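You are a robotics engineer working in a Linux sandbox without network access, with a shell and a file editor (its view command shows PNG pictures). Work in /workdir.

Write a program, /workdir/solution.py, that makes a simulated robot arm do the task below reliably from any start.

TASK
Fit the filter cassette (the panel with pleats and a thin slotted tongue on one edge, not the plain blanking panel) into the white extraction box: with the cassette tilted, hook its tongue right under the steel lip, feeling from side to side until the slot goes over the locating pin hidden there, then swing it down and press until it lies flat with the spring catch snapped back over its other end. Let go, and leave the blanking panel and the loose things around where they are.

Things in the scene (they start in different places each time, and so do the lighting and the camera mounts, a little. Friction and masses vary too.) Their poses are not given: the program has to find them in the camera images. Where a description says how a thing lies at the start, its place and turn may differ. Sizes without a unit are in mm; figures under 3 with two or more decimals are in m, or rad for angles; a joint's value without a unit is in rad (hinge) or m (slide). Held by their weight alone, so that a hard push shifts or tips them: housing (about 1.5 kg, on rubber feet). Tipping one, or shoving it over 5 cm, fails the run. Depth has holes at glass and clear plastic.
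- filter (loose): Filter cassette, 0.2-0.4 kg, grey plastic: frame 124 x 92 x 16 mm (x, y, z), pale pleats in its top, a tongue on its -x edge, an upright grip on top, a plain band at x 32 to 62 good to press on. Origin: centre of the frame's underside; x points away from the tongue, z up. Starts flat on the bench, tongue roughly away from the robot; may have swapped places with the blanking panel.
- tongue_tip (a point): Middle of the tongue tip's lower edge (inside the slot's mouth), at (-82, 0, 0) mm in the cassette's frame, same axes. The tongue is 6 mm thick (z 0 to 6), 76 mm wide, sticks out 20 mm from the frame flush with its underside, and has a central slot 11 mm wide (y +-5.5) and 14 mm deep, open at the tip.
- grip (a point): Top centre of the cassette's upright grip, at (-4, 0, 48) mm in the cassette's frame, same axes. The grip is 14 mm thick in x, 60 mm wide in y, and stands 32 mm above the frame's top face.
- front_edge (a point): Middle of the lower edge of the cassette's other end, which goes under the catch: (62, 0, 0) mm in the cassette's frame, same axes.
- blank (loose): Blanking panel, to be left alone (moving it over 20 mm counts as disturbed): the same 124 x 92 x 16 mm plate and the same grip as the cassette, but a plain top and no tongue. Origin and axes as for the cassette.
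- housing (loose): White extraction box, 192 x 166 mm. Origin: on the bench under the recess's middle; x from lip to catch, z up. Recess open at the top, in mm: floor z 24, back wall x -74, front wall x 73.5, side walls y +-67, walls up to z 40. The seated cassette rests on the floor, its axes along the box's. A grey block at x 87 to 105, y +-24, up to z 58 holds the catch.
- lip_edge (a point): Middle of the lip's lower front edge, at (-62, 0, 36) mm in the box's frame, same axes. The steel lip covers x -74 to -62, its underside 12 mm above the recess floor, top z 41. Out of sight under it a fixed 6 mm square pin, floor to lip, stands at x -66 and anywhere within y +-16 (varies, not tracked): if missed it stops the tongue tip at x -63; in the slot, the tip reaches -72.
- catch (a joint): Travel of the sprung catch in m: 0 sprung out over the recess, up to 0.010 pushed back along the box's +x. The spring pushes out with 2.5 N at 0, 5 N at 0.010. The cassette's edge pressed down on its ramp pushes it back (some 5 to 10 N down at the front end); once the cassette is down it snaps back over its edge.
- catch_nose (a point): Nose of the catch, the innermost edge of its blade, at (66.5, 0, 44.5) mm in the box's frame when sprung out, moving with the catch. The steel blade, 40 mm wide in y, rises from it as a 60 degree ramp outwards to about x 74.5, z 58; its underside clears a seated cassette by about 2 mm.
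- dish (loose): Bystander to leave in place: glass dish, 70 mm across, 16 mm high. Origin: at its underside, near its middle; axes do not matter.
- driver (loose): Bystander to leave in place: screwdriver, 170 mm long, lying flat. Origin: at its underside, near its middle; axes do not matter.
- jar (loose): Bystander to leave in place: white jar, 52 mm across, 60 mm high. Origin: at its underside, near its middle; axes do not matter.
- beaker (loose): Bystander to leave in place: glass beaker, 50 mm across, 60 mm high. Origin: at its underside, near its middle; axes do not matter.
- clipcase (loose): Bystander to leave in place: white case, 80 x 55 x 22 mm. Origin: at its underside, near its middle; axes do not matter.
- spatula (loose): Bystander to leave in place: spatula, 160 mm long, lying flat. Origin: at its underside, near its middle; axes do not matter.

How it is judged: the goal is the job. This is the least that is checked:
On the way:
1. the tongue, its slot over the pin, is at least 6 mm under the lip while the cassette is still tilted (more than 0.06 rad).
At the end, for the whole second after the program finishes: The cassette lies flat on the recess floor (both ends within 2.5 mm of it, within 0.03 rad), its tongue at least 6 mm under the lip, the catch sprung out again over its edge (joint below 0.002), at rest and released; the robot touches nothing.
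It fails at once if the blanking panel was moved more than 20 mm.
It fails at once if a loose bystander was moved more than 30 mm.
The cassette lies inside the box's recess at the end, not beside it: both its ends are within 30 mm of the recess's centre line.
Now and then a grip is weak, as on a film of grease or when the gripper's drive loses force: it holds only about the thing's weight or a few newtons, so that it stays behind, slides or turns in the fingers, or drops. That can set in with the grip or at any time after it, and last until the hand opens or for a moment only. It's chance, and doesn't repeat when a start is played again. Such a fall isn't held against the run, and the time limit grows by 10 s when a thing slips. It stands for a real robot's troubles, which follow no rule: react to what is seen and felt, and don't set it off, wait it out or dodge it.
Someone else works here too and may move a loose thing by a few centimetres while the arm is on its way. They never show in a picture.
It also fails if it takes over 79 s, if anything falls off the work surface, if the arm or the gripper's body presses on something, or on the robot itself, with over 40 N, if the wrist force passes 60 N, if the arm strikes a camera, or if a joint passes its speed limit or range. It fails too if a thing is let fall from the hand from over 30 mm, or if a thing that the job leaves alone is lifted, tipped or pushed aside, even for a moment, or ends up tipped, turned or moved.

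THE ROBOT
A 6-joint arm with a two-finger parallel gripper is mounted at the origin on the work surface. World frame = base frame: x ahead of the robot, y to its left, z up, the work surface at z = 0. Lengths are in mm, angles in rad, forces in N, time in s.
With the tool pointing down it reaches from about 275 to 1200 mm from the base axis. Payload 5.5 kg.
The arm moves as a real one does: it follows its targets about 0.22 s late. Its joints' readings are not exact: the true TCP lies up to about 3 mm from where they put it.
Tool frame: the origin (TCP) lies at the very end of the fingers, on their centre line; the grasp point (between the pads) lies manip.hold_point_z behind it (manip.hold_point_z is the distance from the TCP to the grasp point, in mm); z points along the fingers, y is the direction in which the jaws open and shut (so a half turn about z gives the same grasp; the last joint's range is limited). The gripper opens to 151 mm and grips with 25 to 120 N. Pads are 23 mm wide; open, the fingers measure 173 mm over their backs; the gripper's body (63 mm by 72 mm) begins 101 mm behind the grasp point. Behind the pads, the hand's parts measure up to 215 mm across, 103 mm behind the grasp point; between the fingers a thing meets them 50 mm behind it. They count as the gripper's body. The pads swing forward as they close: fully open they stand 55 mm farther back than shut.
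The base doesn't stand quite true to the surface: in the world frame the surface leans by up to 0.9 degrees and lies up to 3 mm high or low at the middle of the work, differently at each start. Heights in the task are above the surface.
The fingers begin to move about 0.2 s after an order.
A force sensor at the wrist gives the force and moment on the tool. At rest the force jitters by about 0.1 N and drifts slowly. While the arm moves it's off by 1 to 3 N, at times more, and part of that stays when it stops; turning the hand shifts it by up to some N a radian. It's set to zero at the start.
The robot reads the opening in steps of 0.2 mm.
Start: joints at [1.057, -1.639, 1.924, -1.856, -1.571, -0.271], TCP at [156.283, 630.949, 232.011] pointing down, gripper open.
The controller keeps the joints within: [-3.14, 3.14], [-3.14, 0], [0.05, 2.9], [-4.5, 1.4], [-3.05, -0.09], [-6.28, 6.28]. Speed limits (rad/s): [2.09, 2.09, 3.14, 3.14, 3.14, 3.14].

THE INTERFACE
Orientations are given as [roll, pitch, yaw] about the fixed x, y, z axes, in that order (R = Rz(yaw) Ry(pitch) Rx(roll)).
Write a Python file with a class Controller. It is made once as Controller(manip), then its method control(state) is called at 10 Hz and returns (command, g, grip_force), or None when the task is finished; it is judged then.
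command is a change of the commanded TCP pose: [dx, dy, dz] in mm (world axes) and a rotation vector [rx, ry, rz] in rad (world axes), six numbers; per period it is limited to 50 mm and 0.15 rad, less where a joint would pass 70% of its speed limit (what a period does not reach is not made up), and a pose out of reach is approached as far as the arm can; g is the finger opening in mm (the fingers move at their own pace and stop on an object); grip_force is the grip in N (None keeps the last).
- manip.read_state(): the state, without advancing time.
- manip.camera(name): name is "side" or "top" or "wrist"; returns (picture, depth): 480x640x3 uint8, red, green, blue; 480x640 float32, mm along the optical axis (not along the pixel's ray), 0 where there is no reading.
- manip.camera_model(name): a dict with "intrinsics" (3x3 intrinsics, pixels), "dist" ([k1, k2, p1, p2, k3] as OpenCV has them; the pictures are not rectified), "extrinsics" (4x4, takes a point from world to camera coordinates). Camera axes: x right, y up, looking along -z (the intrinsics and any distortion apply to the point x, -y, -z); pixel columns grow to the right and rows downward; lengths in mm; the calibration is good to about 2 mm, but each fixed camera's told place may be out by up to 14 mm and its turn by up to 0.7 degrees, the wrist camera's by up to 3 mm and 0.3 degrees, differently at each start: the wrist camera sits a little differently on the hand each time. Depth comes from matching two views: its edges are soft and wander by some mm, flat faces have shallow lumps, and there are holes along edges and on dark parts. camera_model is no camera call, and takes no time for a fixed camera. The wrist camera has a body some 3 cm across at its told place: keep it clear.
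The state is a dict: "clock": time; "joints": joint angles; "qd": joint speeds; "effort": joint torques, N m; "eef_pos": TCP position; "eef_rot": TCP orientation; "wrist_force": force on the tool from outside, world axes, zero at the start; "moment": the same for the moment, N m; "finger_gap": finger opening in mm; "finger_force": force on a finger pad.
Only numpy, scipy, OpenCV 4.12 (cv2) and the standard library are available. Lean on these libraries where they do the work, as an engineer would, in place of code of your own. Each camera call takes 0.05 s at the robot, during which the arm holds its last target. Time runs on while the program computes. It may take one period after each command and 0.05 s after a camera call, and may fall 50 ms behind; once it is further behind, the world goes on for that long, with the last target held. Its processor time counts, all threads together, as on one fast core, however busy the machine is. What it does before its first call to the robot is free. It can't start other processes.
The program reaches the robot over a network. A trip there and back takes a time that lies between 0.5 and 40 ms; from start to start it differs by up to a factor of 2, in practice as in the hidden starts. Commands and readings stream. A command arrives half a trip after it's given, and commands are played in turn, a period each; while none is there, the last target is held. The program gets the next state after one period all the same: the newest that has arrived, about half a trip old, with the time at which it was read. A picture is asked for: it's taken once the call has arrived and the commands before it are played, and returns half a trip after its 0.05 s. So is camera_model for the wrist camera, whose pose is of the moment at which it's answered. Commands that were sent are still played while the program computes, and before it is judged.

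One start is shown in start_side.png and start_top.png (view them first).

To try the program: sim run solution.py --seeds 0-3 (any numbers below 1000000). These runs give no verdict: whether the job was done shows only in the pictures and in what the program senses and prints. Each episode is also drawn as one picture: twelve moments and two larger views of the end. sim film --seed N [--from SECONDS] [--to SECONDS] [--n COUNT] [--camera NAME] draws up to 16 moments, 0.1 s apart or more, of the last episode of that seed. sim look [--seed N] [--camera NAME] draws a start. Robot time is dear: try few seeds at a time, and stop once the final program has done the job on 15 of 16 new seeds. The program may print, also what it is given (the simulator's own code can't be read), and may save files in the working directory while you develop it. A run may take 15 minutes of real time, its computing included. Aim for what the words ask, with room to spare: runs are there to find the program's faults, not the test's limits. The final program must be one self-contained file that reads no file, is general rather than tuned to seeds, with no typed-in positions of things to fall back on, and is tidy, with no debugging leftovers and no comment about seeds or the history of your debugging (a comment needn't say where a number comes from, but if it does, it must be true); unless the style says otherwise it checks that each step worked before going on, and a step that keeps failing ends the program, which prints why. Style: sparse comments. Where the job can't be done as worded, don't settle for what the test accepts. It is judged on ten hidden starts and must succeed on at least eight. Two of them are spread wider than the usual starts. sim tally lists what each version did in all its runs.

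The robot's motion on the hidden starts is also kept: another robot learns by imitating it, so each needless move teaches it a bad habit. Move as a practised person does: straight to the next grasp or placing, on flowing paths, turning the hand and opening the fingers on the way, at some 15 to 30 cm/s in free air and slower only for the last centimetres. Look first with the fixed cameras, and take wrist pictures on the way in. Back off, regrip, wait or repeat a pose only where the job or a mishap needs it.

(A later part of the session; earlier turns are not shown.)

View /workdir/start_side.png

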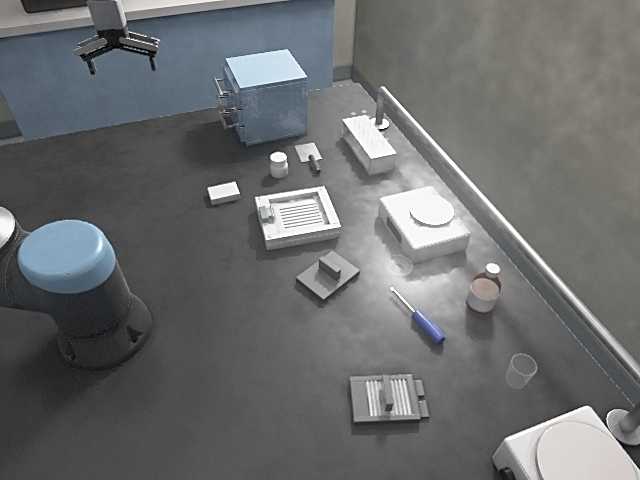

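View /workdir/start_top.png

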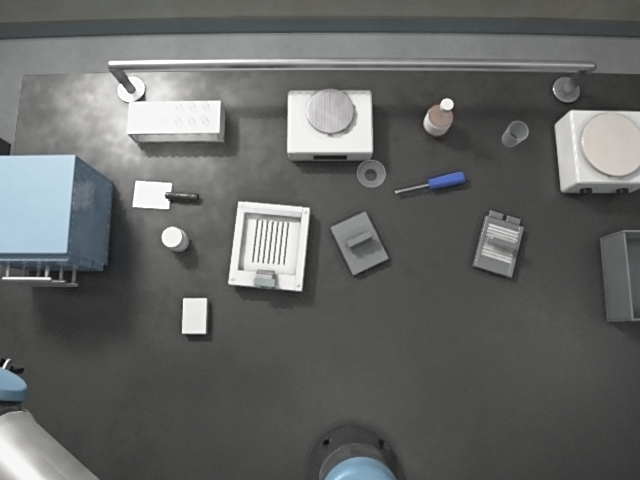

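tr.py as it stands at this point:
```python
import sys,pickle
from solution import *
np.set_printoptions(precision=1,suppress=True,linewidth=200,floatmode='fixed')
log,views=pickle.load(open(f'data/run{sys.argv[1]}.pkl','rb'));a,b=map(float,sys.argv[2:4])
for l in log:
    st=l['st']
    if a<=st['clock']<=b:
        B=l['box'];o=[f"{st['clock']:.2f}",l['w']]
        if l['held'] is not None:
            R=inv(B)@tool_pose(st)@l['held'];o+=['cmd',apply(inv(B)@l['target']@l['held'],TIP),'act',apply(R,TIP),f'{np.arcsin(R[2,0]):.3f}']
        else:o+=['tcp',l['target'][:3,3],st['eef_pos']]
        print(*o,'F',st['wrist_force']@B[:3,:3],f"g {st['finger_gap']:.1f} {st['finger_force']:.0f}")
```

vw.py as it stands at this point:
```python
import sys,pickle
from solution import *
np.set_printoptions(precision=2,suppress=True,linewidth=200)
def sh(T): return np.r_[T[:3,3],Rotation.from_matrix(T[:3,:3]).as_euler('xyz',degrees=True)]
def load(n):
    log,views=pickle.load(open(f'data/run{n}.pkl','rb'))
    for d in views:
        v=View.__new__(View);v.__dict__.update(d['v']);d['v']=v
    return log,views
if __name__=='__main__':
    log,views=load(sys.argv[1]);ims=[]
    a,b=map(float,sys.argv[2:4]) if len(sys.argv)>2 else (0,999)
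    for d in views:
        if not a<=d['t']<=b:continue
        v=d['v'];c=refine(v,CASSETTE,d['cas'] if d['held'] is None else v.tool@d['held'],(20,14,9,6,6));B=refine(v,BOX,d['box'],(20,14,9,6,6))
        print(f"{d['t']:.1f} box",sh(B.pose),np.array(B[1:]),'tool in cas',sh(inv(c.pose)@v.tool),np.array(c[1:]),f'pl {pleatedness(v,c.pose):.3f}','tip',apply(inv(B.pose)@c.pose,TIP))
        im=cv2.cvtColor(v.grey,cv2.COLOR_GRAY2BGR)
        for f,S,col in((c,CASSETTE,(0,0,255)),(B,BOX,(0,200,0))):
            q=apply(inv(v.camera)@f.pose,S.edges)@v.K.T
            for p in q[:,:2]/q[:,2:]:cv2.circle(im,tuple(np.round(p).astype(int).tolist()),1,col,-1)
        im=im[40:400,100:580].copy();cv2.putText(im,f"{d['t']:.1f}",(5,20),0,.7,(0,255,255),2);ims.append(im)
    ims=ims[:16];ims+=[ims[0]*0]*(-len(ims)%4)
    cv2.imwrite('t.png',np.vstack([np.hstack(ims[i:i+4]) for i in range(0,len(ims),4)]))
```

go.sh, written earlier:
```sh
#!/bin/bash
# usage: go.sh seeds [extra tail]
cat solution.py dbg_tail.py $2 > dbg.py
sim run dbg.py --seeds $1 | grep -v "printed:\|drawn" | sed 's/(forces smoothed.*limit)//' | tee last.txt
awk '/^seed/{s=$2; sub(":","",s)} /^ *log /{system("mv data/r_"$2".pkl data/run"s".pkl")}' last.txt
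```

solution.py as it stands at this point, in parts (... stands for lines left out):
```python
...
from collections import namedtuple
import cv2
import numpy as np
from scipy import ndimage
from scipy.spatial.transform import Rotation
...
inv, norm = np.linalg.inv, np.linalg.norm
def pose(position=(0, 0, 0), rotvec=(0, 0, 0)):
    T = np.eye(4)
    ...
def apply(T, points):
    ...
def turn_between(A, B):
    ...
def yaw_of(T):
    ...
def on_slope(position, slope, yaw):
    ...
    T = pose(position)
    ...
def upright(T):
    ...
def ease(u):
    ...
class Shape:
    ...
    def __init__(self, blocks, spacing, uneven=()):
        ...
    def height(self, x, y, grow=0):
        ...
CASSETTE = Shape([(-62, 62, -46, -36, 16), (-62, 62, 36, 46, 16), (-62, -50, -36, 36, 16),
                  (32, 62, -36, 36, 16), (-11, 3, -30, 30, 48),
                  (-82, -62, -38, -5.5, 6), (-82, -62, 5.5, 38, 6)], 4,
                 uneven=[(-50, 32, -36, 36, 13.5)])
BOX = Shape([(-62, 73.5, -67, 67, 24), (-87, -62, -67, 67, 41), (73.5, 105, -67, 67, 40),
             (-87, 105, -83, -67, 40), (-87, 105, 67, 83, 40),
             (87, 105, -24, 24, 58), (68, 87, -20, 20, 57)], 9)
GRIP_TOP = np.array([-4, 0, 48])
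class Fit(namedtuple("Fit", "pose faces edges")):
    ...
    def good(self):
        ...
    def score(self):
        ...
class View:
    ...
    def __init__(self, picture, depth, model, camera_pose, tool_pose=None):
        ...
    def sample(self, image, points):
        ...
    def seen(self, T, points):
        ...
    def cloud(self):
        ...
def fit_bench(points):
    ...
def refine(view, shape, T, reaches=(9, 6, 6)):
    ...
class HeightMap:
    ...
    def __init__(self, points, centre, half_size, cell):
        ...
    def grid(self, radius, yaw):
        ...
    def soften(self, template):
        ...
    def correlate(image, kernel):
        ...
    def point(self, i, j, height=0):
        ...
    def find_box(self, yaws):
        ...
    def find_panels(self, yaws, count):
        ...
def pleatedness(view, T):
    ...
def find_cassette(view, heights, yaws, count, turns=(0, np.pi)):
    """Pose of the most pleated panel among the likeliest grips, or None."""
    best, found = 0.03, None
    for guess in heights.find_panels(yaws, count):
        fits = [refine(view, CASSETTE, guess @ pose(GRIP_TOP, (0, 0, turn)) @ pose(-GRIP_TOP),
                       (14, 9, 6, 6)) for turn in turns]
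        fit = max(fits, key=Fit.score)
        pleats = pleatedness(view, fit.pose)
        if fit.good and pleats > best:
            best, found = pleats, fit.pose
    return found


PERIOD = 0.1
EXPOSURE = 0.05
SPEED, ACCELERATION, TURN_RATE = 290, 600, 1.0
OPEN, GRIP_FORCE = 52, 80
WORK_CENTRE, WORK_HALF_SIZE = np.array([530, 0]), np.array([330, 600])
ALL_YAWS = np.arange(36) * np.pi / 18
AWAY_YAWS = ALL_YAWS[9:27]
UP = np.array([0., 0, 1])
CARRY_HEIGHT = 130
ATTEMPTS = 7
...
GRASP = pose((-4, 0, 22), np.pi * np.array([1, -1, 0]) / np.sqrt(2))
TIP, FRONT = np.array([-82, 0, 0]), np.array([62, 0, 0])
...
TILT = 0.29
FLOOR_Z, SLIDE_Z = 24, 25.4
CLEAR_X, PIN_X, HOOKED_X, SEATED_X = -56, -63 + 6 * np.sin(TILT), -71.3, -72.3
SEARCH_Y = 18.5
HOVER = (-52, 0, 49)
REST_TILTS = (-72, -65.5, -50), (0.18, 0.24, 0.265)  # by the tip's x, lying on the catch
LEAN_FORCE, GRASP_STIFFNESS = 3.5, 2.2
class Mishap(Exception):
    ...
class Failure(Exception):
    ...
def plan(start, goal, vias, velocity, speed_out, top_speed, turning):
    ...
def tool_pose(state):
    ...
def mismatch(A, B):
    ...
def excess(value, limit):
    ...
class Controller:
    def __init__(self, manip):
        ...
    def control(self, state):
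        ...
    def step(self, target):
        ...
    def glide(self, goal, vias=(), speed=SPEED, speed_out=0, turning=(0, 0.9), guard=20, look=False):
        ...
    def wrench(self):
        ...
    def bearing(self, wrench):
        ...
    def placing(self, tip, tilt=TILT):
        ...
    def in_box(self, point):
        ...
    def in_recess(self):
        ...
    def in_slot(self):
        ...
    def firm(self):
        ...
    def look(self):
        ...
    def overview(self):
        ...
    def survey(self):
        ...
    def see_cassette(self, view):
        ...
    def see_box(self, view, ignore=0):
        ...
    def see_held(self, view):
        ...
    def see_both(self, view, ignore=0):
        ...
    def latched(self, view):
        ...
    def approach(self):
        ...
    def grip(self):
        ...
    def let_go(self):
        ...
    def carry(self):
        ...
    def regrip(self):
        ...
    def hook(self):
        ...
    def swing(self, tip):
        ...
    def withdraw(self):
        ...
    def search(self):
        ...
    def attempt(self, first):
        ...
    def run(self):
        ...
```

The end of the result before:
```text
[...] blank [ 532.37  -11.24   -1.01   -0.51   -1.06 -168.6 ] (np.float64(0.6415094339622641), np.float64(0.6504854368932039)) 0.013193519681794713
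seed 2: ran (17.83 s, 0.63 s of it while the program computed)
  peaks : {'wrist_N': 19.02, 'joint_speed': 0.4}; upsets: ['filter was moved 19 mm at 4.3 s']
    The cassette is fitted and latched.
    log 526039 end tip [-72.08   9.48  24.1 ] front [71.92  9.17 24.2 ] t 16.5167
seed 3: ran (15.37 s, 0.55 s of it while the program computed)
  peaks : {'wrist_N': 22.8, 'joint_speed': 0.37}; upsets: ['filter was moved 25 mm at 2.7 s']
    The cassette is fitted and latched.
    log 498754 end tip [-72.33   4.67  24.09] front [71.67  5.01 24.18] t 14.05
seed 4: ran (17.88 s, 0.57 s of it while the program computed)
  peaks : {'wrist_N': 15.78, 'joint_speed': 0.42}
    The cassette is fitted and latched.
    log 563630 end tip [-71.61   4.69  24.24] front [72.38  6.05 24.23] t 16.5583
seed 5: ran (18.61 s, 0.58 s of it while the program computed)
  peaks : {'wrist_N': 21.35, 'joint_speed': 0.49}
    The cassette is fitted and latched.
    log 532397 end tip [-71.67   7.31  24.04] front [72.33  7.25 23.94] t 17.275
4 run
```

```bash
cd /workdir; sed -i 's/best, found = 0.03, None/best, found = 0.04, None/' solution.py; python3 tr.py 2 3.6 17 | cut -c1-130; python3 vw.py 2 >/dev/null; ./go.sh 6-11
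```

View /workdir/t.png

```text
3.61 approach/glide tcp [ 434.1 -126.7  178.7] [402.4 -34.6 185.4] F [0.2 0.3 0.2] g 52.0 0
3.71 approach/glide tcp [ 444.1 -154.2  176.7] [412.4 -62.0 183.6] F [-0.2  0.5  0.3] g 52.0 0
3.81 approach/glide tcp [ 454.2 -181.6  174.8] [422.3 -89.5 181.8] F [ 0.8 -1.0  0.6] g 52.0 0
3.91 approach/glide tcp [ 464.2 -208.9  172.9] [ 432.3 -117.0  180.0] F [ 0.5 -1.0  1.1] g 52.0 0
4.01 approach/glide tcp [ 473.5 -234.2  170.8] [ 442.2 -144.5  178.1] F [-0.6 -1.3 -0.6] g 52.0 0
4.11 approach/glide tcp [ 481.4 -255.9  164.9] [ 452.1 -171.9  176.3] F [0.2 0.4 0.1] g 52.0 0
4.21 approach/glide tcp [ 487.5 -272.4  154.0] [ 461.8 -198.7  174.2] F [ 0.2 -0.2  0.5] g 52.0 0
4.31 approach/glide tcp [ 491.4 -283.0  140.3] [ 470.9 -223.8  171.1] F [-0.7  0.4  0.7] g 52.0 0
4.41 approach/glide tcp [ 493.4 -288.5  126.8] [ 478.7 -245.8  164.9] F [0.5 1.2 0.5] g 52.0 0
4.51 approach/glide tcp [ 494.3 -291.1  115.5] [ 484.9 -263.2  155.4] F [0.5 0.8 1.5] g 52.0 0
4.61 approach/glide tcp [ 494.9 -292.5  107.0] [ 489.2 -275.6  143.6] F [-1.0  1.5  0.8] g 52.0 0
4.78 approach/glide tcp [ 495.9 -295.3   96.6] [ 492.9 -286.8  124.4] F [-0.3  0.1 -0.4] g 52.0 0
4.88 approach/glide tcp [ 497.4 -299.2   82.1] [ 494.0 -289.7  116.9] F [-0.6  0.2  0.7] g 52.0 0
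4.98 approach/glide tcp [ 498.6 -302.6   69.4] [ 494.9 -292.2  108.5] F [ 0.1  0.1 -0.6] g 52.0 0
5.08 approach/glide tcp [ 499.7 -305.3   59.1] [ 496.1 -295.2   98.0] F [-0.2 -0.2 -0.6] g 52.0 0
5.18 approach/glide tcp [ 500.4 -307.4   51.5] [ 497.2 -298.4   85.9] F [-0.2  0.4 -0.6] g 52.0 0
5.35 grip/glide tcp [ 500.4 -307.1   41.9] [ 498.8 -302.9   68.1] F [ 0.1 -0.0 -0.7] g 52.0 0
5.45 grip/glide tcp [ 500.4 -306.8   32.1] [ 499.5 -304.9   60.8] F [-0.0  0.4  0.1] g 52.0 0
5.55 grip/glide tcp [ 500.4 -306.5   23.4] [ 500.1 -306.3   53.0] F [0.3 0.2 0.4] g 52.0 0
5.65 grip/glide tcp [ 500.4 -306.4   18.1] [ 500.4 -306.8   44.2] F [ 0.1 -0.1 -0.1] g 52.0 0
5.75 grip/glide tcp [ 500.4 -306.3   16.4] [ 500.5 -306.8   35.3] F [-0.4  0.2 -0.2] g 52.0 0
5.85 grip tcp [ 500.4 -306.3   16.4] [ 500.4 -306.6   27.4] F [ 0.1  0.5 -0.3] g 52.0 0
5.95 grip tcp [ 500.4 -306.3   16.4] [ 500.4 -306.4   21.8] F [ 0.2  0.0 -0.6] g 52.0 0
6.05 grip tcp [ 500.4 -306.3   16.4] [ 500.4 -306.3   18.8] F [ 0.4 -0.0  0.1] g 52.0 0
6.15 grip tcp [ 500.4 -306.3   16.4] [ 500.4 -306.3   17.4] F [ 0.0 -0.2 -0.1] g 40.3 0
6.25 grip tcp [ 500.4 -306.3   16.4] [ 500.4 -306.3   16.8] F [-0.2  0.2 -0.0] g 24.4 0
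6.35 carry/glide cmd [-185.8  434.7   -2.1] act [-186.3  435.0   -4.2] -0.009 F [ 7.6 -5.5 31.4] g 10.0 77
6.45 carry/glide cmd [-185.8  434.7    6.6] act [-186.6  435.2   -3.9] -0.009 F [ 1.5 -1.0 12.4] g 9.6 83
6.55 carry/glide cmd [-185.8  434.7   21.0] act [-186.0  434.8   -3.7] -0.008 F [-0.1 -0.0 -3.7] g 9.6 81
6.65 carry/glide cmd [-185.8  434.7   41.3] act [-185.4  434.5   -0.7] -0.008 F [ 0.1  0.3 -4.4] g 9.6 81
6.75 carry/glide cmd [-184.7  430.9   66.9] act [-185.4  434.5    7.2] -0.007 F [-0.6 -0.6 -4.0] g 9.6 81
6.85 carry/glide cmd [-181.0  417.5   90.8] act [-185.5  434.5   20.1] -0.007 F [-0.5  0.0 -3.6] g 9.6 81
6.95 carry/glide cmd [-174.6  395.3  103.6] act [-185.5  433.4   38.4] -0.007 F [-0.5  0.9 -3.2] g 9.6 82
7.05 carry/glide cmd [-167.4  370.1  106.0] act [-184.4  428.2   60.1] -0.006 F [-0.2  1.1 -2.4] g 9.6 82
7.15 carry/glide cmd [-160.0  344.8  104.4] act [-181.5  416.2   80.0] -0.001 F [-1.5  1.5 -0.6] g 9.6 82
7.25 carry/glide cmd [-152.5  319.8  102.7] act [-176.5  397.8   93.4] 0.009 F [-0.0  1.5 -0.5] g 9.6 82
7.35 carry/glide cmd [-144.9  295.1  100.8] act [-170.2  375.4   99.9] 0.024 F [ 1.1  0.6 -1.9] g 9.6 82
7.45 carry/glide cmd [-137.2  270.6   98.8] act [-163.2  351.3  101.9] 0.042 F [-0.4  0.7 -2.0] g 9.6 81
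7.55 carry/glide cmd [-129.3  246.2   96.8] act [-155.9  326.7  101.7] 0.063 F [-0.7  0.0 -2.1] g 9.6 81
7.65 carry/glide cmd [-121.3  221.7   94.9] act [-148.4  302.1  100.5] 0.087 F [-0.1  0.7 -2.2] g 9.6 81
7.75 carry/glide cmd [-113.1  197.1   93.0] act [-140.8  277.6   98.9] 0.112 F [-0.1  0.2 -3.7] g 9.6 81
7.85 carry/glide cmd [-104.8  172.4   91.3] act [-133.0  253.1   97.0] 0.138 F [ 0.8  1.8 -3.0] g 9.6 81
7.95 carry/glide cmd [-96.5 147.3  89.8] act [-125.1  228.7   95.1] 0.164 F [ 0.7  0.7 -3.0] g 9.6 81
8.05 carry/glide cmd [-88.2 121.9  88.5] act [-117.0  204.2   93.3] 0.190 F [ 0.1 -0.3 -2.0] g 9.6 81
8.15 carry/glide cmd [-80.4  97.6  87.6] act [-108.8  179.5   91.6] 0.214 F [-0.6  1.0 -2.1] g 9.6 81
8.25 carry/glide cmd [-73.6  75.5  87.0] act [-100.5  154.6   90.1] 0.235 F [-0.3 -0.4 -2.9] g 9.6 81
8.35 carry/glide cmd [-67.7  55.8  86.7] act [-92.3 129.8  88.9] 0.254 F [-0.1 -0.6 -2.8] g 9.6 81
8.45 carry/glide cmd [-62.8  38.4  86.6] act [-84.6 106.0  87.9] 0.268 F [-1.4  0.5 -3.3] g 9.6 81
8.62 carry/glide cmd [-61.5  16.6  81.5] act [-80.9  65.8  86.2] 0.282 F [ 0.2 -0.1 -3.9] g 9.6 82
8.72 carry/glide cmd [-54.2   3.8  75.9] act [-76.2  51.1  85.7] 0.286 F [-0.9  0.1 -3.3] g 9.6 82
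8.82 carry/glide cmd [-52.0  -0.1  64.6] act [-70.6  36.2  84.3] 0.288 F [-0.6  0.4 -2.3] g 9.6 82
8.92 carry/glide cmd [-52.0  -0.1  55.2] act [-64.0  22.0  81.1] 0.289 F [ 0.5 -0.8 -2.3] g 9.6 82
9.02 carry/glide cmd [-52.0  -0.0  49.0] act [-58.4  11.2  75.0] 0.289 F [ 1.0 -0.6 -2.2] g 9.6 82
9.18 carry/glide cmd [-54.0  -0.2  43.6] act [-54.8   2.7  62.3] 0.289 F [-0.1 -0.5 -3.6] g 9.6 81
9.28 carry/glide cmd [-54.7  -0.1  38.0] act [-54.0   1.0  56.5] 0.289 F [-0.2  0.1 -2.8] g 9.6 82
9.38 carry/glide cmd [-55.3  -0.0  32.5] act [-53.8   0.4  50.8] 0.289 F [ 0.2  0.1 -2.4] g 9.6 82
9.48 carry/glide cmd [-55.8   0.0  27.9] act [-54.0   0.1  45.2] 0.290 F [ 0.1 -0.1 -3.0] g 9.6 82
9.58 carry/glide cmd [-56.0   0.0  26.4] act [-54.5   0.0  39.7] 0.290 F [-0.4  0.2 -3.0] g 9.6 82
9.75 hook/glide cmd [-57.3   0.3  25.4] act [-55.5   0.2  32.1] 0.288 F [-0.4  0.2 -3.1] g 9.6 81
9.85 hook cmd [-57.3   0.3  25.4] act [-55.9   0.3  29.4] 0.288 F [-0.0 -0.0 -2.9] g 9.6 82
9.95 hook cmd [-57.8   0.3  25.4] act [-56.3   0.3  27.5] 0.289 F [-0.0  0.2 -3.0] g 9.6 82
10.05 hook cmd [-58.4   0.3  25.4] act [-56.7   0.3  26.2] 0.290 F [-0.1  0.1 -2.5] g 9.6 82
10.15 hook cmd [-58.9   0.3  25.4] act [-57.1   0.4  25.7] 0.290 F [-0.1  0.2 -2.9] g 9.6 82
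10.25 hook cmd [-59.5   0.3  25.4] act [-57.5   0.4  25.4] 0.290 F [-0.1  0.4 -2.8] g 9.6 82
10.35 hook cmd [-60.0   0.3  25.4] act [-58.1   0.4  25.3] 0.290 F [ 0.0  0.1 -2.9] g 9.6 82
10.45 hook cmd [-60.6   0.3  25.4] act [-58.6   0.4  25.3] 0.290 F [ 0.0  0.1 -2.8] g 9.6 82
10.55 hook cmd [-61.1   0.3  25.4] act [-59.2   0.4  25.3] 0.290 F [-0.0  0.0 -2.8] g 9.6 82
10.65 hook cmd [-61.7   0.3  25.4] act [-59.7   0.4  25.2] 0.290 F [-0.1  0.0 -2.9] g 9.6 82
10.75 hook cmd [-62.2   0.3  25.4] act [-60.2   0.4  25.2] 0.290 F [-0.1 -0.1 -2.8] g 9.6 82
10.85 hook cmd [-62.8   0.3  25.4] act [-60.8   0.4  25.2] 0.290 F [-0.1  0.3 -2.7] g 9.6 82
10.95 hook cmd [-63.3   0.3  25.4] act [-61.3   0.4  25.2] 0.290 F [-0.1  0.2 -2.7] g 9.6 82
11.05 hook cmd [-63.9   0.3  25.4] act [-61.9   0.4  25.2] 0.290 F [-0.1  0.1 -2.7] g 9.6 82
11.15 hook cmd [-64.4   0.3  25.4] act [-62.4   0.4  25.2] 0.290 F [ 0.6  0.0 -2.7] g 9.6 82
11.25 hook cmd [-64.5   0.3  25.4] act [-62.7   0.4  25.1] 0.291 F [ 2.3  0.0 -2.3] g 9.6 81
11.35 hook cmd [-64.5   0.3  25.4] act [-63.0   0.4  25.0] 0.291 F [ 3.7  0.1 -1.9] g 9.6 82
11.45 hook cmd [-64.4   1.2  25.4] act [-63.2   0.4  24.9] 0.292 F [ 4.7  0.2 -1.7] g 9.6 82
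11.55 hook cmd [-64.3   2.1  25.4] act [-63.3   0.4  24.9] 0.292 F [ 5.2 -0.1 -1.6] g 9.6 82
11.65 hook cmd [-64.2   3.0  25.4] act [-63.3   0.7  24.9] 0.292 F [ 5.2 -0.5 -1.8] g 9.6 82
11.75 hook cmd [-64.2   3.9  25.4] act [-63.3   1.2  24.8] 0.292 F [ 4.5 -1.1 -2.6] g 9.6 82
11.85 hook cmd [-64.2   4.8  25.4] act [-63.3   2.0  24.9] 0.292 F [ 4.0 -0.7 -2.6] g 9.6 82
11.95 hook cmd [-64.1   5.7  25.4] act [-63.3   2.8  24.9] 0.292 F [ 3.8 -0.7 -2.4] g 9.6 82
12.05 hook cmd [-64.1   6.6  25.4] act [-63.4   3.7  24.9] 0.291 F [ 3.3 -0.7 -2.7] g 9.6 82
12.15 hook cmd [-64.2   7.5  25.4] act [-63.4   4.6  24.9] 0.291 F [ 3.1 -0.9 -2.9] g 9.6 82
12.25 hook cmd [-64.2   8.4  25.4] act [-63.4   5.5  25.0] 0.291 F [ 2.6 -0.6 -2.9] g 9.6 82
12.35 hook cmd [-64.3   9.3  25.4] act [-63.5   6.4  25.0] 0.291 F [ 2.1 -0.4 -2.7] g 9.6 82
12.45 hook cmd [-65.8   9.3  25.4] act [-63.9   7.3  25.2] 0.290 F [-0.2  0.0 -2.7] g 9.6 82
12.55 hook cmd [-67.3   9.3  25.4] act [-64.1   8.2  25.2] 0.290 F [-0.1  0.3 -2.9] g 9.6 82
12.65 hook cmd [-68.7   9.3  25.4] act [-64.5   8.8  25.2] 0.290 F [ 0.1  0.2 -2.6] g 9.6 82
12.75 hook cmd [-70.2   9.3  25.4] act [-65.5   9.1  25.2] 0.290 F [-0.2 -0.1 -2.6] g 9.6 82
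12.85 hook cmd [-71.3   9.3  25.4] act [-66.8   9.2  25.2] 0.290 F [ 0.2 -0.2 -2.4] g 9.6 82
12.95 hook cmd [-71.3   9.3  25.4] act [-68.2   9.3  25.2] 0.290 F [-0.3  0.3 -2.7] g 9.6 82
13.05 swing cmd [-71.3   9.3  25.4] act [-69.5   9.3  25.2] 0.290 F [-0.2 -0.2 -2.8] g 9.6 82
13.15 swing cmd [-71.3   9.3  25.3] act [-70.4   9.3  25.2] 0.290 F [-0.3  0.1 -2.6] g 9.6 82
13.25 swing cmd [-71.4   9.3  25.3] act [-70.8   9.3  25.2] 0.289 F [ 0.0 -0.1 -2.5] g 9.6 82
13.35 swing cmd [-71.4   9.3  25.2] act [-71.1   9.3  25.2] 0.286 F [-0.2  0.1 -3.0] g 9.6 82
13.45 swing cmd [-71.5   9.3  25.1] act [-71.2   9.3  25.2] 0.278 F [-0.0  0.3 -2.7] g 9.6 82
13.55 swing cmd [-71.6   9.3  25.0] act [-71.3   9.4  25.1] 0.267 F [-0.1 -0.0 -2.8] g 9.6 82
13.65 swing cmd [-71.7   9.3  24.9] act [-71.3   9.4  25.0] 0.252 F [-0.4  0.1 -2.5] g 9.6 82
13.75 swing cmd [-71.8   9.3  24.8] act [-71.4   9.4  24.9] 0.234 F [-0.4  0.2 -2.9] g 9.6 82
13.85 swing cmd [-71.8   9.3  24.6] act [-71.5   9.4  24.8] 0.213 F [-0.4  0.4 -2.8] g 9.6 82
13.95 swing cmd [-71.9   9.3  24.5] act [-71.6   9.4  24.6] 0.190 F [-0.0 -0.0 -2.6] g 9.6 82
14.05 swing cmd [-72.0   9.3  24.4] act [-72.1   9.3  24.8] 0.164 F [-3.3 -0.1  0.4] g 9.6 82
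14.15 swing cmd [-72.1   9.3  24.3] act [-72.4   9.2  24.8] 0.139 F [-4.0 -0.0  0.8] g 9.6 83
14.25 swing cmd [-72.2   9.3  24.2] act [-72.5   9.3  24.6] 0.115 F [-3.6  0.0 -2.3] g 9.6 82
14.35 swing cmd [-72.2   9.3  24.1] act [-72.5   9.3  24.5] 0.091 F [-3.6  0.3 -2.3] g 9.6 82
14.45 swing cmd [-72.3   9.3  24.1] act [-72.5   9.3  24.4] 0.068 F [-3.6  0.1 -2.1] g 9.6 82
14.55 swing cmd [-72.3   9.3  24.0] act [-72.6   9.3  24.3] 0.048 F [-3.3  0.1 -2.3] g 9.6 82
14.65 swing cmd [-72.3   9.3  24.0] act [-72.6   9.3  24.3] 0.031 F [-3.6 -0.2 -1.7] g 9.6 82
14.75 swing cmd [-72.3   9.3  23.8] act [-72.2   9.4  23.9] 0.018 F [-0.5  0.1 -4.1] g 9.4 82
14.85 swing cmd [-72.3   9.3  23.6] act [-72.0   9.4  23.7] 0.010 F [ 0.2  0.2 -2.4] g 9.4 83
14.95 swing cmd [-72.3   9.3  23.4] act [-72.0   9.4  23.7] 0.004 F [ 0.3  0.2 -1.7] g 9.4 83
15.05 swing cmd [-72.3   9.3  23.2] act [-72.1   9.3  23.6] 0.002 F [ 0.3  0.0 -1.3] g 9.4 83
15.15 swing cmd [-72.3   9.3  23.0] act [-72.2   9.3  23.6] -0.000 F [1.4 0.3 3.1] g 9.4 83
15.25 withdraw/let_go tcp [507.0 163.4  46.3] [507.2 163.4  47.0] F [2.4 0.7 6.8] g 9.4 84
15.35 withdraw/let_go tcp [507.0 163.4  46.3] [507.4 163.4  47.0] F [ 3.2  0.9 10.3] g 9.4 85
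15.45 withdraw/let_go tcp [507.0 163.4  46.3] [507.5 163.4  47.0] F [ 3.4  1.1 12.4] g 9.4 85
15.55 withdraw/glide tcp [506.9 163.4  49.2] [507.0 163.4  46.4] F [ 0.2 -0.1  0.1] g 21.1 0
15.65 withdraw/glide tcp [506.9 163.3  58.1] [506.9 163.4  46.3] F [ 0.0 -0.1  0.0] g 37.1 0
15.75 withdraw/glide tcp [506.9 163.1  72.9] [506.8 163.4  47.2] F [ 0.2 -0.1 -0.3] g 51.5 0
15.85 withdraw/glide tcp [506.9 163.0  89.2] [506.8 163.3  50.9] F [ 0.2 -0.2 -0.5] g 52.0 0
15.95 withdraw/glide tcp [506.8 162.8 102.5] [506.8 163.3  58.9] F [-1.0 -0.1 -0.5] g 52.0 0
16.05 withdraw/glide tcp [506.8 162.7 112.9] [507.0 163.2  70.9] F [-0.1  0.1 -0.1] g 52.0 0
16.15 withdraw/glide tcp [506.8 162.6 120.3] [507.2 163.0  84.4] F [ 0.3  0.6 -0.2] g 52.0 0
16.25 withdraw/glide tcp [506.8 162.6 124.8] [507.3 162.9  97.1] F [-0.1  0.2  0.6] g 52.0 0
16.35 withdraw/glide tcp [506.8 162.6 126.3] [507.2 162.8 107.7] F [-0.7 -0.0  1.1] g 52.0 0
16.52  tcp [506.8 162.6 126.3] [507.1 162.7 119.5] F [-0.2  0.5  0.6] g 52.0 0
seed 6: ran (17.56 s, 0.57 s of it while the program computed)
  peaks : {'wrist_N': 19.66, 'joint_speed': 0.36}
    The cassette is fitted and latched.
    log 450096 end tip [-72.69  14.22  24.02] front [71.3  14.86 24.1 ] t 16.2333
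seed 7: ran (16.33 s, 0.62 s of it while the program computed)
  peaks : {'wrist_N': 18.31, 'joint_speed': 0.34}
    The cassette is fitted and latched.
    log 432263 end tip [-72.53  -0.35  24.  ] front [71.47 -0.39 23.97] t 15.0083
seed 8: ran (16.86 s, 0.54 s of it while the program computed)
  peaks : {'wrist_N': 20.93, 'joint_speed': 0.31}; upsets: ['filter was moved 16 mm at 3.4 s']
    The cassette is fitted and latched.
    log 414715 end tip [-72.43  -8.48  24.01] front [71.57 -8.44 24.09] t 15.5417
seed 9: ran (17.39 s, 0.57 s of it while the program computed)
  peaks : {'wrist_N': 19.78, 'joint_speed': 0.35}; upsets: ['filter was moved 22 mm at 3.9 s']
    The cassette is fitted and latched.
    log 478027 end tip [-71.8    8.51  24.22] front [72.2   8.17 23.92] t 16.0583
seed 10: ran (16.81 s, 0.52 s of it while the program computed)
  peaks : {'wrist_N': 18.79, 'joint_speed': 0.32}
    The cassette is fitted and latched.
    log 430066 end tip [-71.91  15.32  23.96] front [72.08 16.04 24.06] t 15.4833
seed 11: ran (23.47 s, 0.5 s of it while the program computed)
  peaks : {'wrist_N': 19.77, 'joint_speed': 0.38}
    At 6.4 s: the cassette left the fingers
    At 9.7 s: the cassette left the fingers
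    The cassette is fitted and latched.
    log 435137 end tip [-72.34  -6.95  24.19] front [71.66 -6.79 23.9 ] t 22.1583
6 run
```

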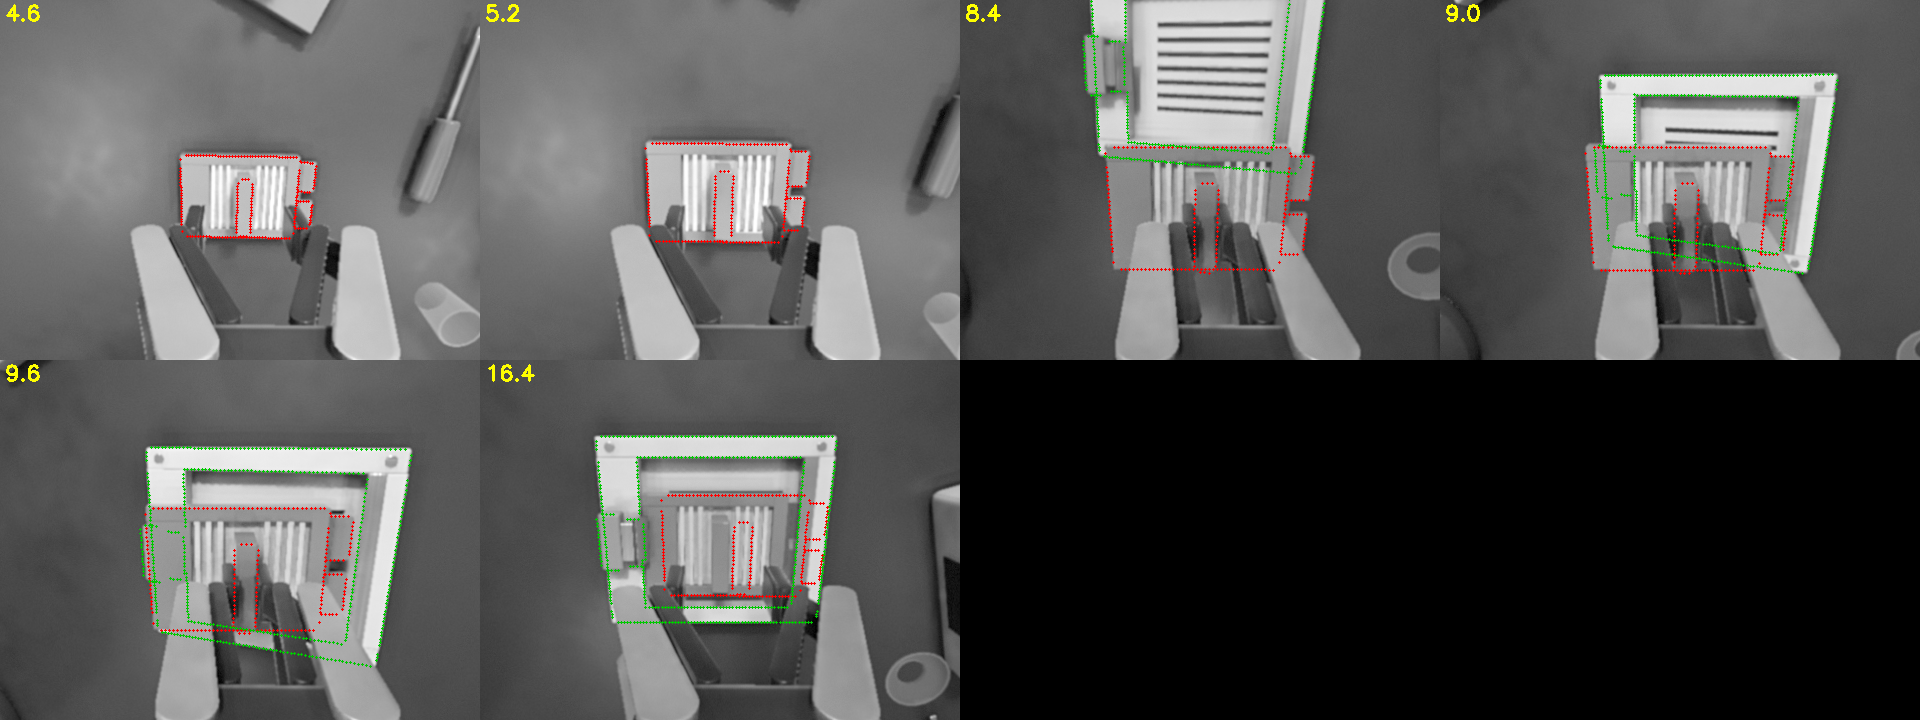

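```bash
cd /workdir; python3 tr.py 11 5 13 | cut -c1-130; sim film --seed 11 --from 5.5 --to 13 --n 16; cp "$(ls -t pics/*.png | head -1)" u.png; sim tally; python3 - <<'E'
from vw import *
for n in range(2,12):
    log,views=load(n);d=views[-1];v=d['v']
    c=Controller(None);c.cassette=d['cas'];c.box=log[-1]['box'];ok=c.see_cassette(v)
    x, y = np.mgrid[60:80:0.5, -14:15:4];seen = v.seen(c.box, np.stack([x, y, np.full(x.shape, 45)], -1))
    nose = x[np.argmax(np.median(np.nan_to_num(seen[..., 2]), axis=1) > 44.5), 0]
    ys=[apply(inv(l['box'])@l['cas'],TIP)[1] for l in log if l['w']=='hook']
    print(n,ok,c.in_box(TIP),nose,'y range',np.array([min(ys),max(ys)]),'box edges',np.array([refine(d['v'],BOX,c.box).edges for d in views[-4:]]),'held',np.array([refine(d['v'],CASSETTE,d['v'].tool@d['held']).edges for d in views[-4:-1]]), 'shift',round(mismatch(views[-1]['box'],c.box),1))
E
```

View /workdir/u.png

```text
5.02 grip/glide tcp [ 474.6 -129.2   23.5] [ 473.8 -129.0   49.2] F [-0.4  0.9  0.2] g 52.0 0
5.12 grip/glide tcp [ 474.7 -129.3   19.5] [ 474.2 -129.1   41.1] F [0.5 0.0 0.5] g 52.0 0
5.22 grip/glide tcp [ 474.7 -129.3   18.2] [ 474.4 -129.2   33.3] F [ 0.1 -0.1 -0.6] g 52.0 0
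5.32 grip tcp [ 474.7 -129.3   18.2] [ 474.5 -129.2   26.9] F [ 0.4  0.0 -0.4] g 52.0 0
5.42 grip tcp [ 474.7 -129.3   18.2] [ 474.6 -129.2   22.5] F [ 0.1 -0.0 -0.0] g 52.0 0
5.52 grip tcp [ 474.7 -129.3   18.2] [ 474.6 -129.2   20.1] F [-0.1 -0.2 -0.1] g 52.0 0
5.62 grip tcp [ 474.7 -129.3   18.2] [ 474.6 -129.3   19.0] F [-0.0 -0.0 -0.1] g 40.3 0
5.72 grip tcp [ 474.7 -129.3   18.2] [ 474.7 -129.3   18.5] F [-0.1  0.2 -0.0] g 24.4 0
5.82 carry/glide cmd [-260.0  346.8   -0.1] act [-260.5  346.9   -2.4] -0.010 F [ 9.5 -2.1 33.0] g 10.2 80
5.92 carry/glide cmd [-260.0  346.8    8.7] act [-260.9  347.0   -2.2] -0.011 F [ 1.4 -0.4 11.2] g 9.8 82
6.02 carry/glide cmd [-260.0  346.8   23.5] act [-260.1  346.8   -1.9] -0.009 F [-0.0  0.1 -2.4] g 9.8 81
6.12 carry/glide cmd [-259.9  346.6   44.1] act [-259.7  346.7    1.4] -0.009 F [-0.1  0.1 -1.1] g 9.2 82
6.22 carry/glide cmd [-257.6  342.5   70.1] act [-259.7  346.7    9.4] -0.008 F [ 0.9 -0.1  0.3] g 7.3 84
6.32 carry/glide cmd [-249.6  328.9   92.9] act [-260.0  346.7   22.8] -0.008 F [ 0.5  0.6 -0.4] g 5.8 74
6.42 search/glide tcp [ 471.9 -112.0  117.4] [ 474.8 -127.9   62.7] F [-0.3  0.6 -1.7] g 0.0 0
6.52 search/glide tcp [ 472.0 -119.9  123.2] [ 474.5 -122.1   84.3] F [ 0.2 -0.3  0.4] g 0.0 0
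6.62 search/glide tcp [ 472.2 -128.2  129.2] [ 473.8 -116.8  101.4] F [ 0.9 -1.4  1.0] g 0.0 0
6.72 search/glide tcp [ 472.3 -134.2  133.5] [ 473.0 -116.6  112.0] F [-0.1 -1.2 -0.1] g 11.7 0
6.82 search/glide tcp [ 472.3 -137.7  136.1] [ 472.6 -120.6  119.9] F [ 0.4 -1.3  0.1] g 27.6 0
6.92 search/glide tcp [ 472.3 -138.9  137.0] [ 472.5 -126.3  126.2] F [-0.8  0.3  1.0] g 43.6 0
7.08 approach/glide tcp [ 472.4 -138.5  133.9] [ 472.5 -134.0  133.1] F [-0.1  0.2  0.4] g 52.0 0
7.18 approach/glide tcp [ 472.7 -137.4  124.4] [ 472.4 -136.5  135.0] F [0.4 0.5 0.5] g 52.0 0
7.28 approach/glide tcp [ 473.1 -135.6  108.7] [ 472.5 -137.8  135.1] F [-0.1  0.0  0.9] g 52.0 0
7.38 approach/glide tcp [ 473.6 -133.4   90.7] [ 472.7 -138.0  131.7] F [ 0.2 -0.0  0.6] g 52.0 0
7.48 approach/glide tcp [ 474.0 -131.6   75.7] [ 473.0 -137.3  123.2] F [0.5 0.3 0.5] g 52.0 0
7.58 approach/glide tcp [ 474.3 -130.2   63.8] [ 473.5 -136.0  110.4] F [ 0.6 -0.1 -0.1] g 52.0 0
7.68 approach/glide tcp [ 474.5 -129.2   55.1] [ 473.9 -134.3   95.5] F [0.4 0.0 0.9] g 52.0 0
7.85 grip/glide tcp [ 474.6 -129.2   46.9] [ 474.1 -131.6   74.4] F [0.1 0.0 0.0] g 52.0 0
7.95 grip/glide tcp [ 474.7 -129.1   38.6] [ 474.4 -130.6   65.9] F [ 0.8 -0.3  0.3] g 52.0 0
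8.05 grip/glide tcp [ 474.7 -129.1   30.4] [ 474.6 -129.9   57.6] F [ 0.2  0.7 -0.0] g 52.0 0
8.15 grip/glide tcp [ 474.8 -129.0   24.1] [ 474.7 -129.6   49.4] F [-0.5 -0.6 -0.2] g 52.0 0
8.25 grip/glide tcp [ 474.8 -129.0   20.3] [ 474.8 -129.3   41.2] F [0.2 0.1 0.0] g 52.0 0
8.35 grip/glide tcp [ 474.8 -129.0   19.0] [ 474.8 -129.2   33.6] F [ 0.0  0.4 -0.5] g 52.0 0
8.45 grip tcp [ 474.8 -129.0   19.0] [ 474.7 -129.1   27.4] F [ 0.3  0.2 -0.4] g 52.0 0
8.55 grip tcp [ 474.8 -129.0   19.0] [ 474.7 -129.0   23.2] F [-0.2  0.2 -0.2] g 52.0 0
8.65 grip tcp [ 474.8 -129.0   19.0] [ 474.7 -129.0   20.9] F [-0.0  0.0  0.0] g 52.0 0
8.75 grip tcp [ 474.8 -129.0   19.0] [ 474.7 -129.0   19.8] F [ 0.1  0.1 -0.1] g 40.3 0
8.85 grip tcp [ 474.8 -129.0   19.0] [ 474.8 -129.0   19.3] F [0.1 0.2 0.1] g 24.4 0
8.95 carry/glide cmd [-259.9  346.3    0.7] act [-260.5  346.5   -1.6] -0.009 F [ 9.6 -2.2 33.7] g 10.2 78
9.05 carry/glide cmd [-259.9  346.3    9.4] act [-260.9  346.5   -1.3] -0.010 F [ 1.4 -0.5 11.5] g 9.8 82
9.15 carry/glide cmd [-259.9  346.3   24.1] act [-260.1  346.3   -1.1] -0.008 F [ 0.0  0.3 -3.0] g 9.6 81
9.25 carry/glide cmd [-259.8  346.1   44.7] act [-259.5  346.2    2.1] -0.007 F [-0.0  0.6 -3.4] g 9.6 81
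9.35 carry/glide cmd [-257.4  341.9   70.6] act [-259.6  346.2   10.0] -0.007 F [ 0.3 -0.3 -3.9] g 9.6 81
9.45 carry/glide cmd [-249.4  328.2   93.2] act [-259.7  346.2   23.2] -0.007 F [-0.3 -0.0 -3.2] g 9.6 81
9.55 carry/glide cmd [-236.4  306.4  103.6] act [-259.3  344.8   41.8] -0.007 F [-0.8  1.2 -2.1] g 9.6 67
9.65 search/glide tcp [468.7 -85.9 128.1] [ 474.5 -121.1   84.9] F [-1.2  1.1  0.1] g 1.5 0
9.75 search/glide tcp [469.4 -95.9 129.8] [ 473.1 -107.5  104.5] F [ 0.8 -1.1  1.1] g 0.0 0
9.85 search/glide tcp [ 470.5 -110.4  132.4] [471.3 -96.1 117.1] F [ 0.5 -1.1  1.8] g -0.0 0
9.95 search/glide tcp [ 471.3 -122.1  134.4] [470.2 -93.5 123.9] F [ 0.8 -0.9  1.0] g 11.7 0
10.05 search/glide tcp [ 471.9 -130.4  135.8] [470.2 -98.7 128.0] F [ 0.0 -0.3  0.6] g 27.6 0
10.15 search/glide tcp [ 472.3 -135.4  136.7] [ 470.7 -108.0  131.0] F [-0.3 -0.6  0.5] g 43.6 0
10.25 search/glide tcp [ 472.4 -137.1  137.0] [ 471.3 -117.8  133.2] F [-0.4  0.3  0.0] g 52.0 0
10.42 approach/glide tcp [ 472.3 -136.7  133.9] [ 472.0 -129.7  135.6] F [0.2 0.2 0.4] g 52.0 0
10.52 approach/glide tcp [ 472.1 -135.7  124.5] [ 472.2 -133.4  136.3] F [-0.4 -0.1  0.2] g 52.0 0
10.62 approach/glide tcp [ 471.7 -133.9  108.8] [ 472.4 -135.4  135.7] F [-0.0  0.4  0.8] g 52.0 0
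10.72 approach/glide tcp [ 471.2 -131.8   90.8] [ 472.5 -136.0  131.9] F [-0.0  0.2  0.8] g 52.0 0
10.82 approach/glide tcp [ 470.8 -130.1   75.8] [ 472.4 -135.4  123.4] F [ 0.4 -0.1  0.9] g 52.0 0
10.92 approach/glide tcp [ 470.5 -128.8   64.0] [ 472.2 -134.3  110.5] F [ 0.1  0.3 -0.1] g 52.0 0
11.02 approach/glide tcp [ 470.3 -127.8   55.3] [ 471.8 -132.7   95.6] F [ 0.2  0.3 -0.6] g 52.0 0
11.18 grip/glide tcp [ 470.3 -127.8   47.0] [ 470.9 -130.1   74.4] F [ 0.7 -0.0 -0.5] g 52.0 0
11.28 grip/glide tcp [ 470.3 -127.8   38.7] [ 470.7 -129.2   66.0] F [-0.3 -0.2  0.2] g 52.0 0
11.38 grip/glide tcp [ 470.2 -127.8   30.5] [ 470.6 -128.5   57.8] F [0.4 0.1 0.3] g 52.0 0
11.48 grip/glide tcp [ 470.2 -127.8   24.1] [ 470.5 -128.2   49.5] F [ 0.6 -0.3  0.0] g 52.0 0
11.58 grip/glide tcp [ 470.2 -127.8   20.3] [ 470.4 -128.1   41.3] F [ 0.3  0.3 -0.3] g 52.0 0
11.68 grip/glide tcp [ 470.2 -127.8   19.0] [ 470.3 -128.0   33.6] F [-0.4 -0.0 -0.5] g 52.0 0
11.78 grip tcp [ 470.2 -127.8   19.0] [ 470.2 -127.9   27.4] F [-0.3 -0.3  0.1] g 52.0 0
11.88 grip tcp [ 470.2 -127.8   19.0] [ 470.2 -127.8   23.2] F [ 0.0  0.1 -0.1] g 52.0 0
11.98 grip tcp [ 470.2 -127.8   19.0] [ 470.2 -127.8   20.8] F [-0.0 -0.3 -0.1] g 52.0 0
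12.08 grip tcp [ 470.2 -127.8   19.0] [ 470.2 -127.8   19.8] F [-0.0 -0.0  0.3] g 40.3 0
12.18 grip tcp [ 470.2 -127.8   19.0] [ 470.2 -127.8   19.3] F [-0.0 -0.1  0.1] g 24.4 0
12.28 carry/glide cmd [-255.7  352.3    0.7] act [-256.3  352.5   -1.6] -0.010 F [ 9.6 -2.3 33.9] g 10.2 78
12.38 carry/glide cmd [-255.7  352.3    9.4] act [-256.7  352.6   -1.3] -0.010 F [ 1.2 -0.6 11.5] g 9.8 82
12.48 carry/glide cmd [-255.7  352.3   24.0] act [-255.9  352.4   -1.1] -0.009 F [ 0.3  0.1 -3.0] g 9.6 81
12.58 carry/glide cmd [-255.6  352.2   44.5] act [-255.3  352.3    2.1] -0.008 F [-0.2  0.2 -3.2] g 9.6 81
12.68 carry/glide cmd [-253.4  348.1   70.2] act [-255.3  352.2   10.0] -0.007 F [-0.2  0.4 -3.7] g 9.6 81
12.78 carry/glide cmd [-245.6  334.3   92.9] act [-255.5  352.2   23.1] -0.007 F [-0.4 -0.1 -3.8] g 9.6 81
12.88 carry/glide cmd [-232.9  312.2  103.5] act [-255.1  350.9   41.5] -0.007 F [-0.9  1.0 -2.5] g 9.6 81
12.98 carry/glide cmd [-218.7  287.5  104.2] act [-252.5  345.3   62.8] -0.004 F [-0.8  2.1 -1.2] g 9.6 81
picture: /workdir/pics/part_0_11.png
version 1, probe0.py: 1 runs, on seeds 0; peak wrist force 0 N, highest fall 0 mm, largest shift of a thing to be left alone 0 mm
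version 2, probe0.py: 7 runs, on seeds 1-7; peak wrist force 0 N, highest fall 0 mm, largest shift of a thing to be left alone 0 mm
version 3, probe1.py: 1 runs, on seeds 1; peak wrist force 19 N, highest fall 0 mm, largest shift of a thing to be left alone 278 mm
version 4, dbg.py: 1 runs, on seeds 1; peak wrist force 20 N, highest fall 0 mm, largest shift of a thing to be left alone 0 mm
version 5, dbg.py: 4 runs, on seeds 2-5; peak wrist force 23 N, highest fall 0 mm, largest shift of a thing to be left alone 0 mm
version 6, dbg.py: 6 runs, on seeds 6-11; peak wrist force 21 N, highest fall 18 mm, largest shift of a thing to be left alone 0 mm
The program as it stands hasn't run.
2 True [-72.07   9.48  24.1 ] 67.0 y range [0.28 9.3 ] box edges [0.5  0.47 0.47 0.68] held [0.56 0.57 0.56] shift 1.0
3 True [-72.34   4.67  24.09] 67.0 y range [0.25 4.37] box edges [0.55 0.49 0.48 0.66] held [0.57 0.59 0.58] shift 0.6
4 True [-71.61   4.69  24.24] 67.0 y range [-0.74  5.54] box edges [0.52 0.47 0.49 0.65] held [0.56 0.55 0.55] shift 0.8
5 True [-71.68   7.31  24.04] 66.5 y range [1.06 7.51] box edges [0.52 0.49 0.49 0.65] held [0.54 0.55 0.56] shift 0.8
6 True [-72.69  14.22  24.02] 67.5 y range [-0.71 14.58] box edges [0.46 0.5  0.59 0.68] held [0.58 0.56 0.52] shift 0.9
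7 True [-72.54  -0.35  24.  ] 67.0 y range [-0.51 -0.32] box edges [0.43 0.48 0.5  0.63] held [0.56 0.58 0.58] shift 0.9
8 True [-72.43  -8.43  24.01] 67.0 y range [-8.22  0.73] box edges [0.51 0.48 0.46 0.61] held [0.57 0.57 0.57] shift 1.0
9 True [-71.8    8.52  24.21] 67.0 y range [0.26 7.9 ] box edges [0.44 0.48 0.47 0.67] held [0.58 0.56 0.53] shift 1.2
10 True [-71.92  15.33  23.97] 67.0 y range [-0.65 15.55] box edges [0.48 0.5  0.6  0.65] held [0.59 0.6  0.52] shift 1.0
11 True [-72.34  -6.99  24.18] 66.5 y range [-6.7   0.58] box edges [0.5  0.46 0.5  0.61] held [0.59 0.59 0.56] shift 0.5
```

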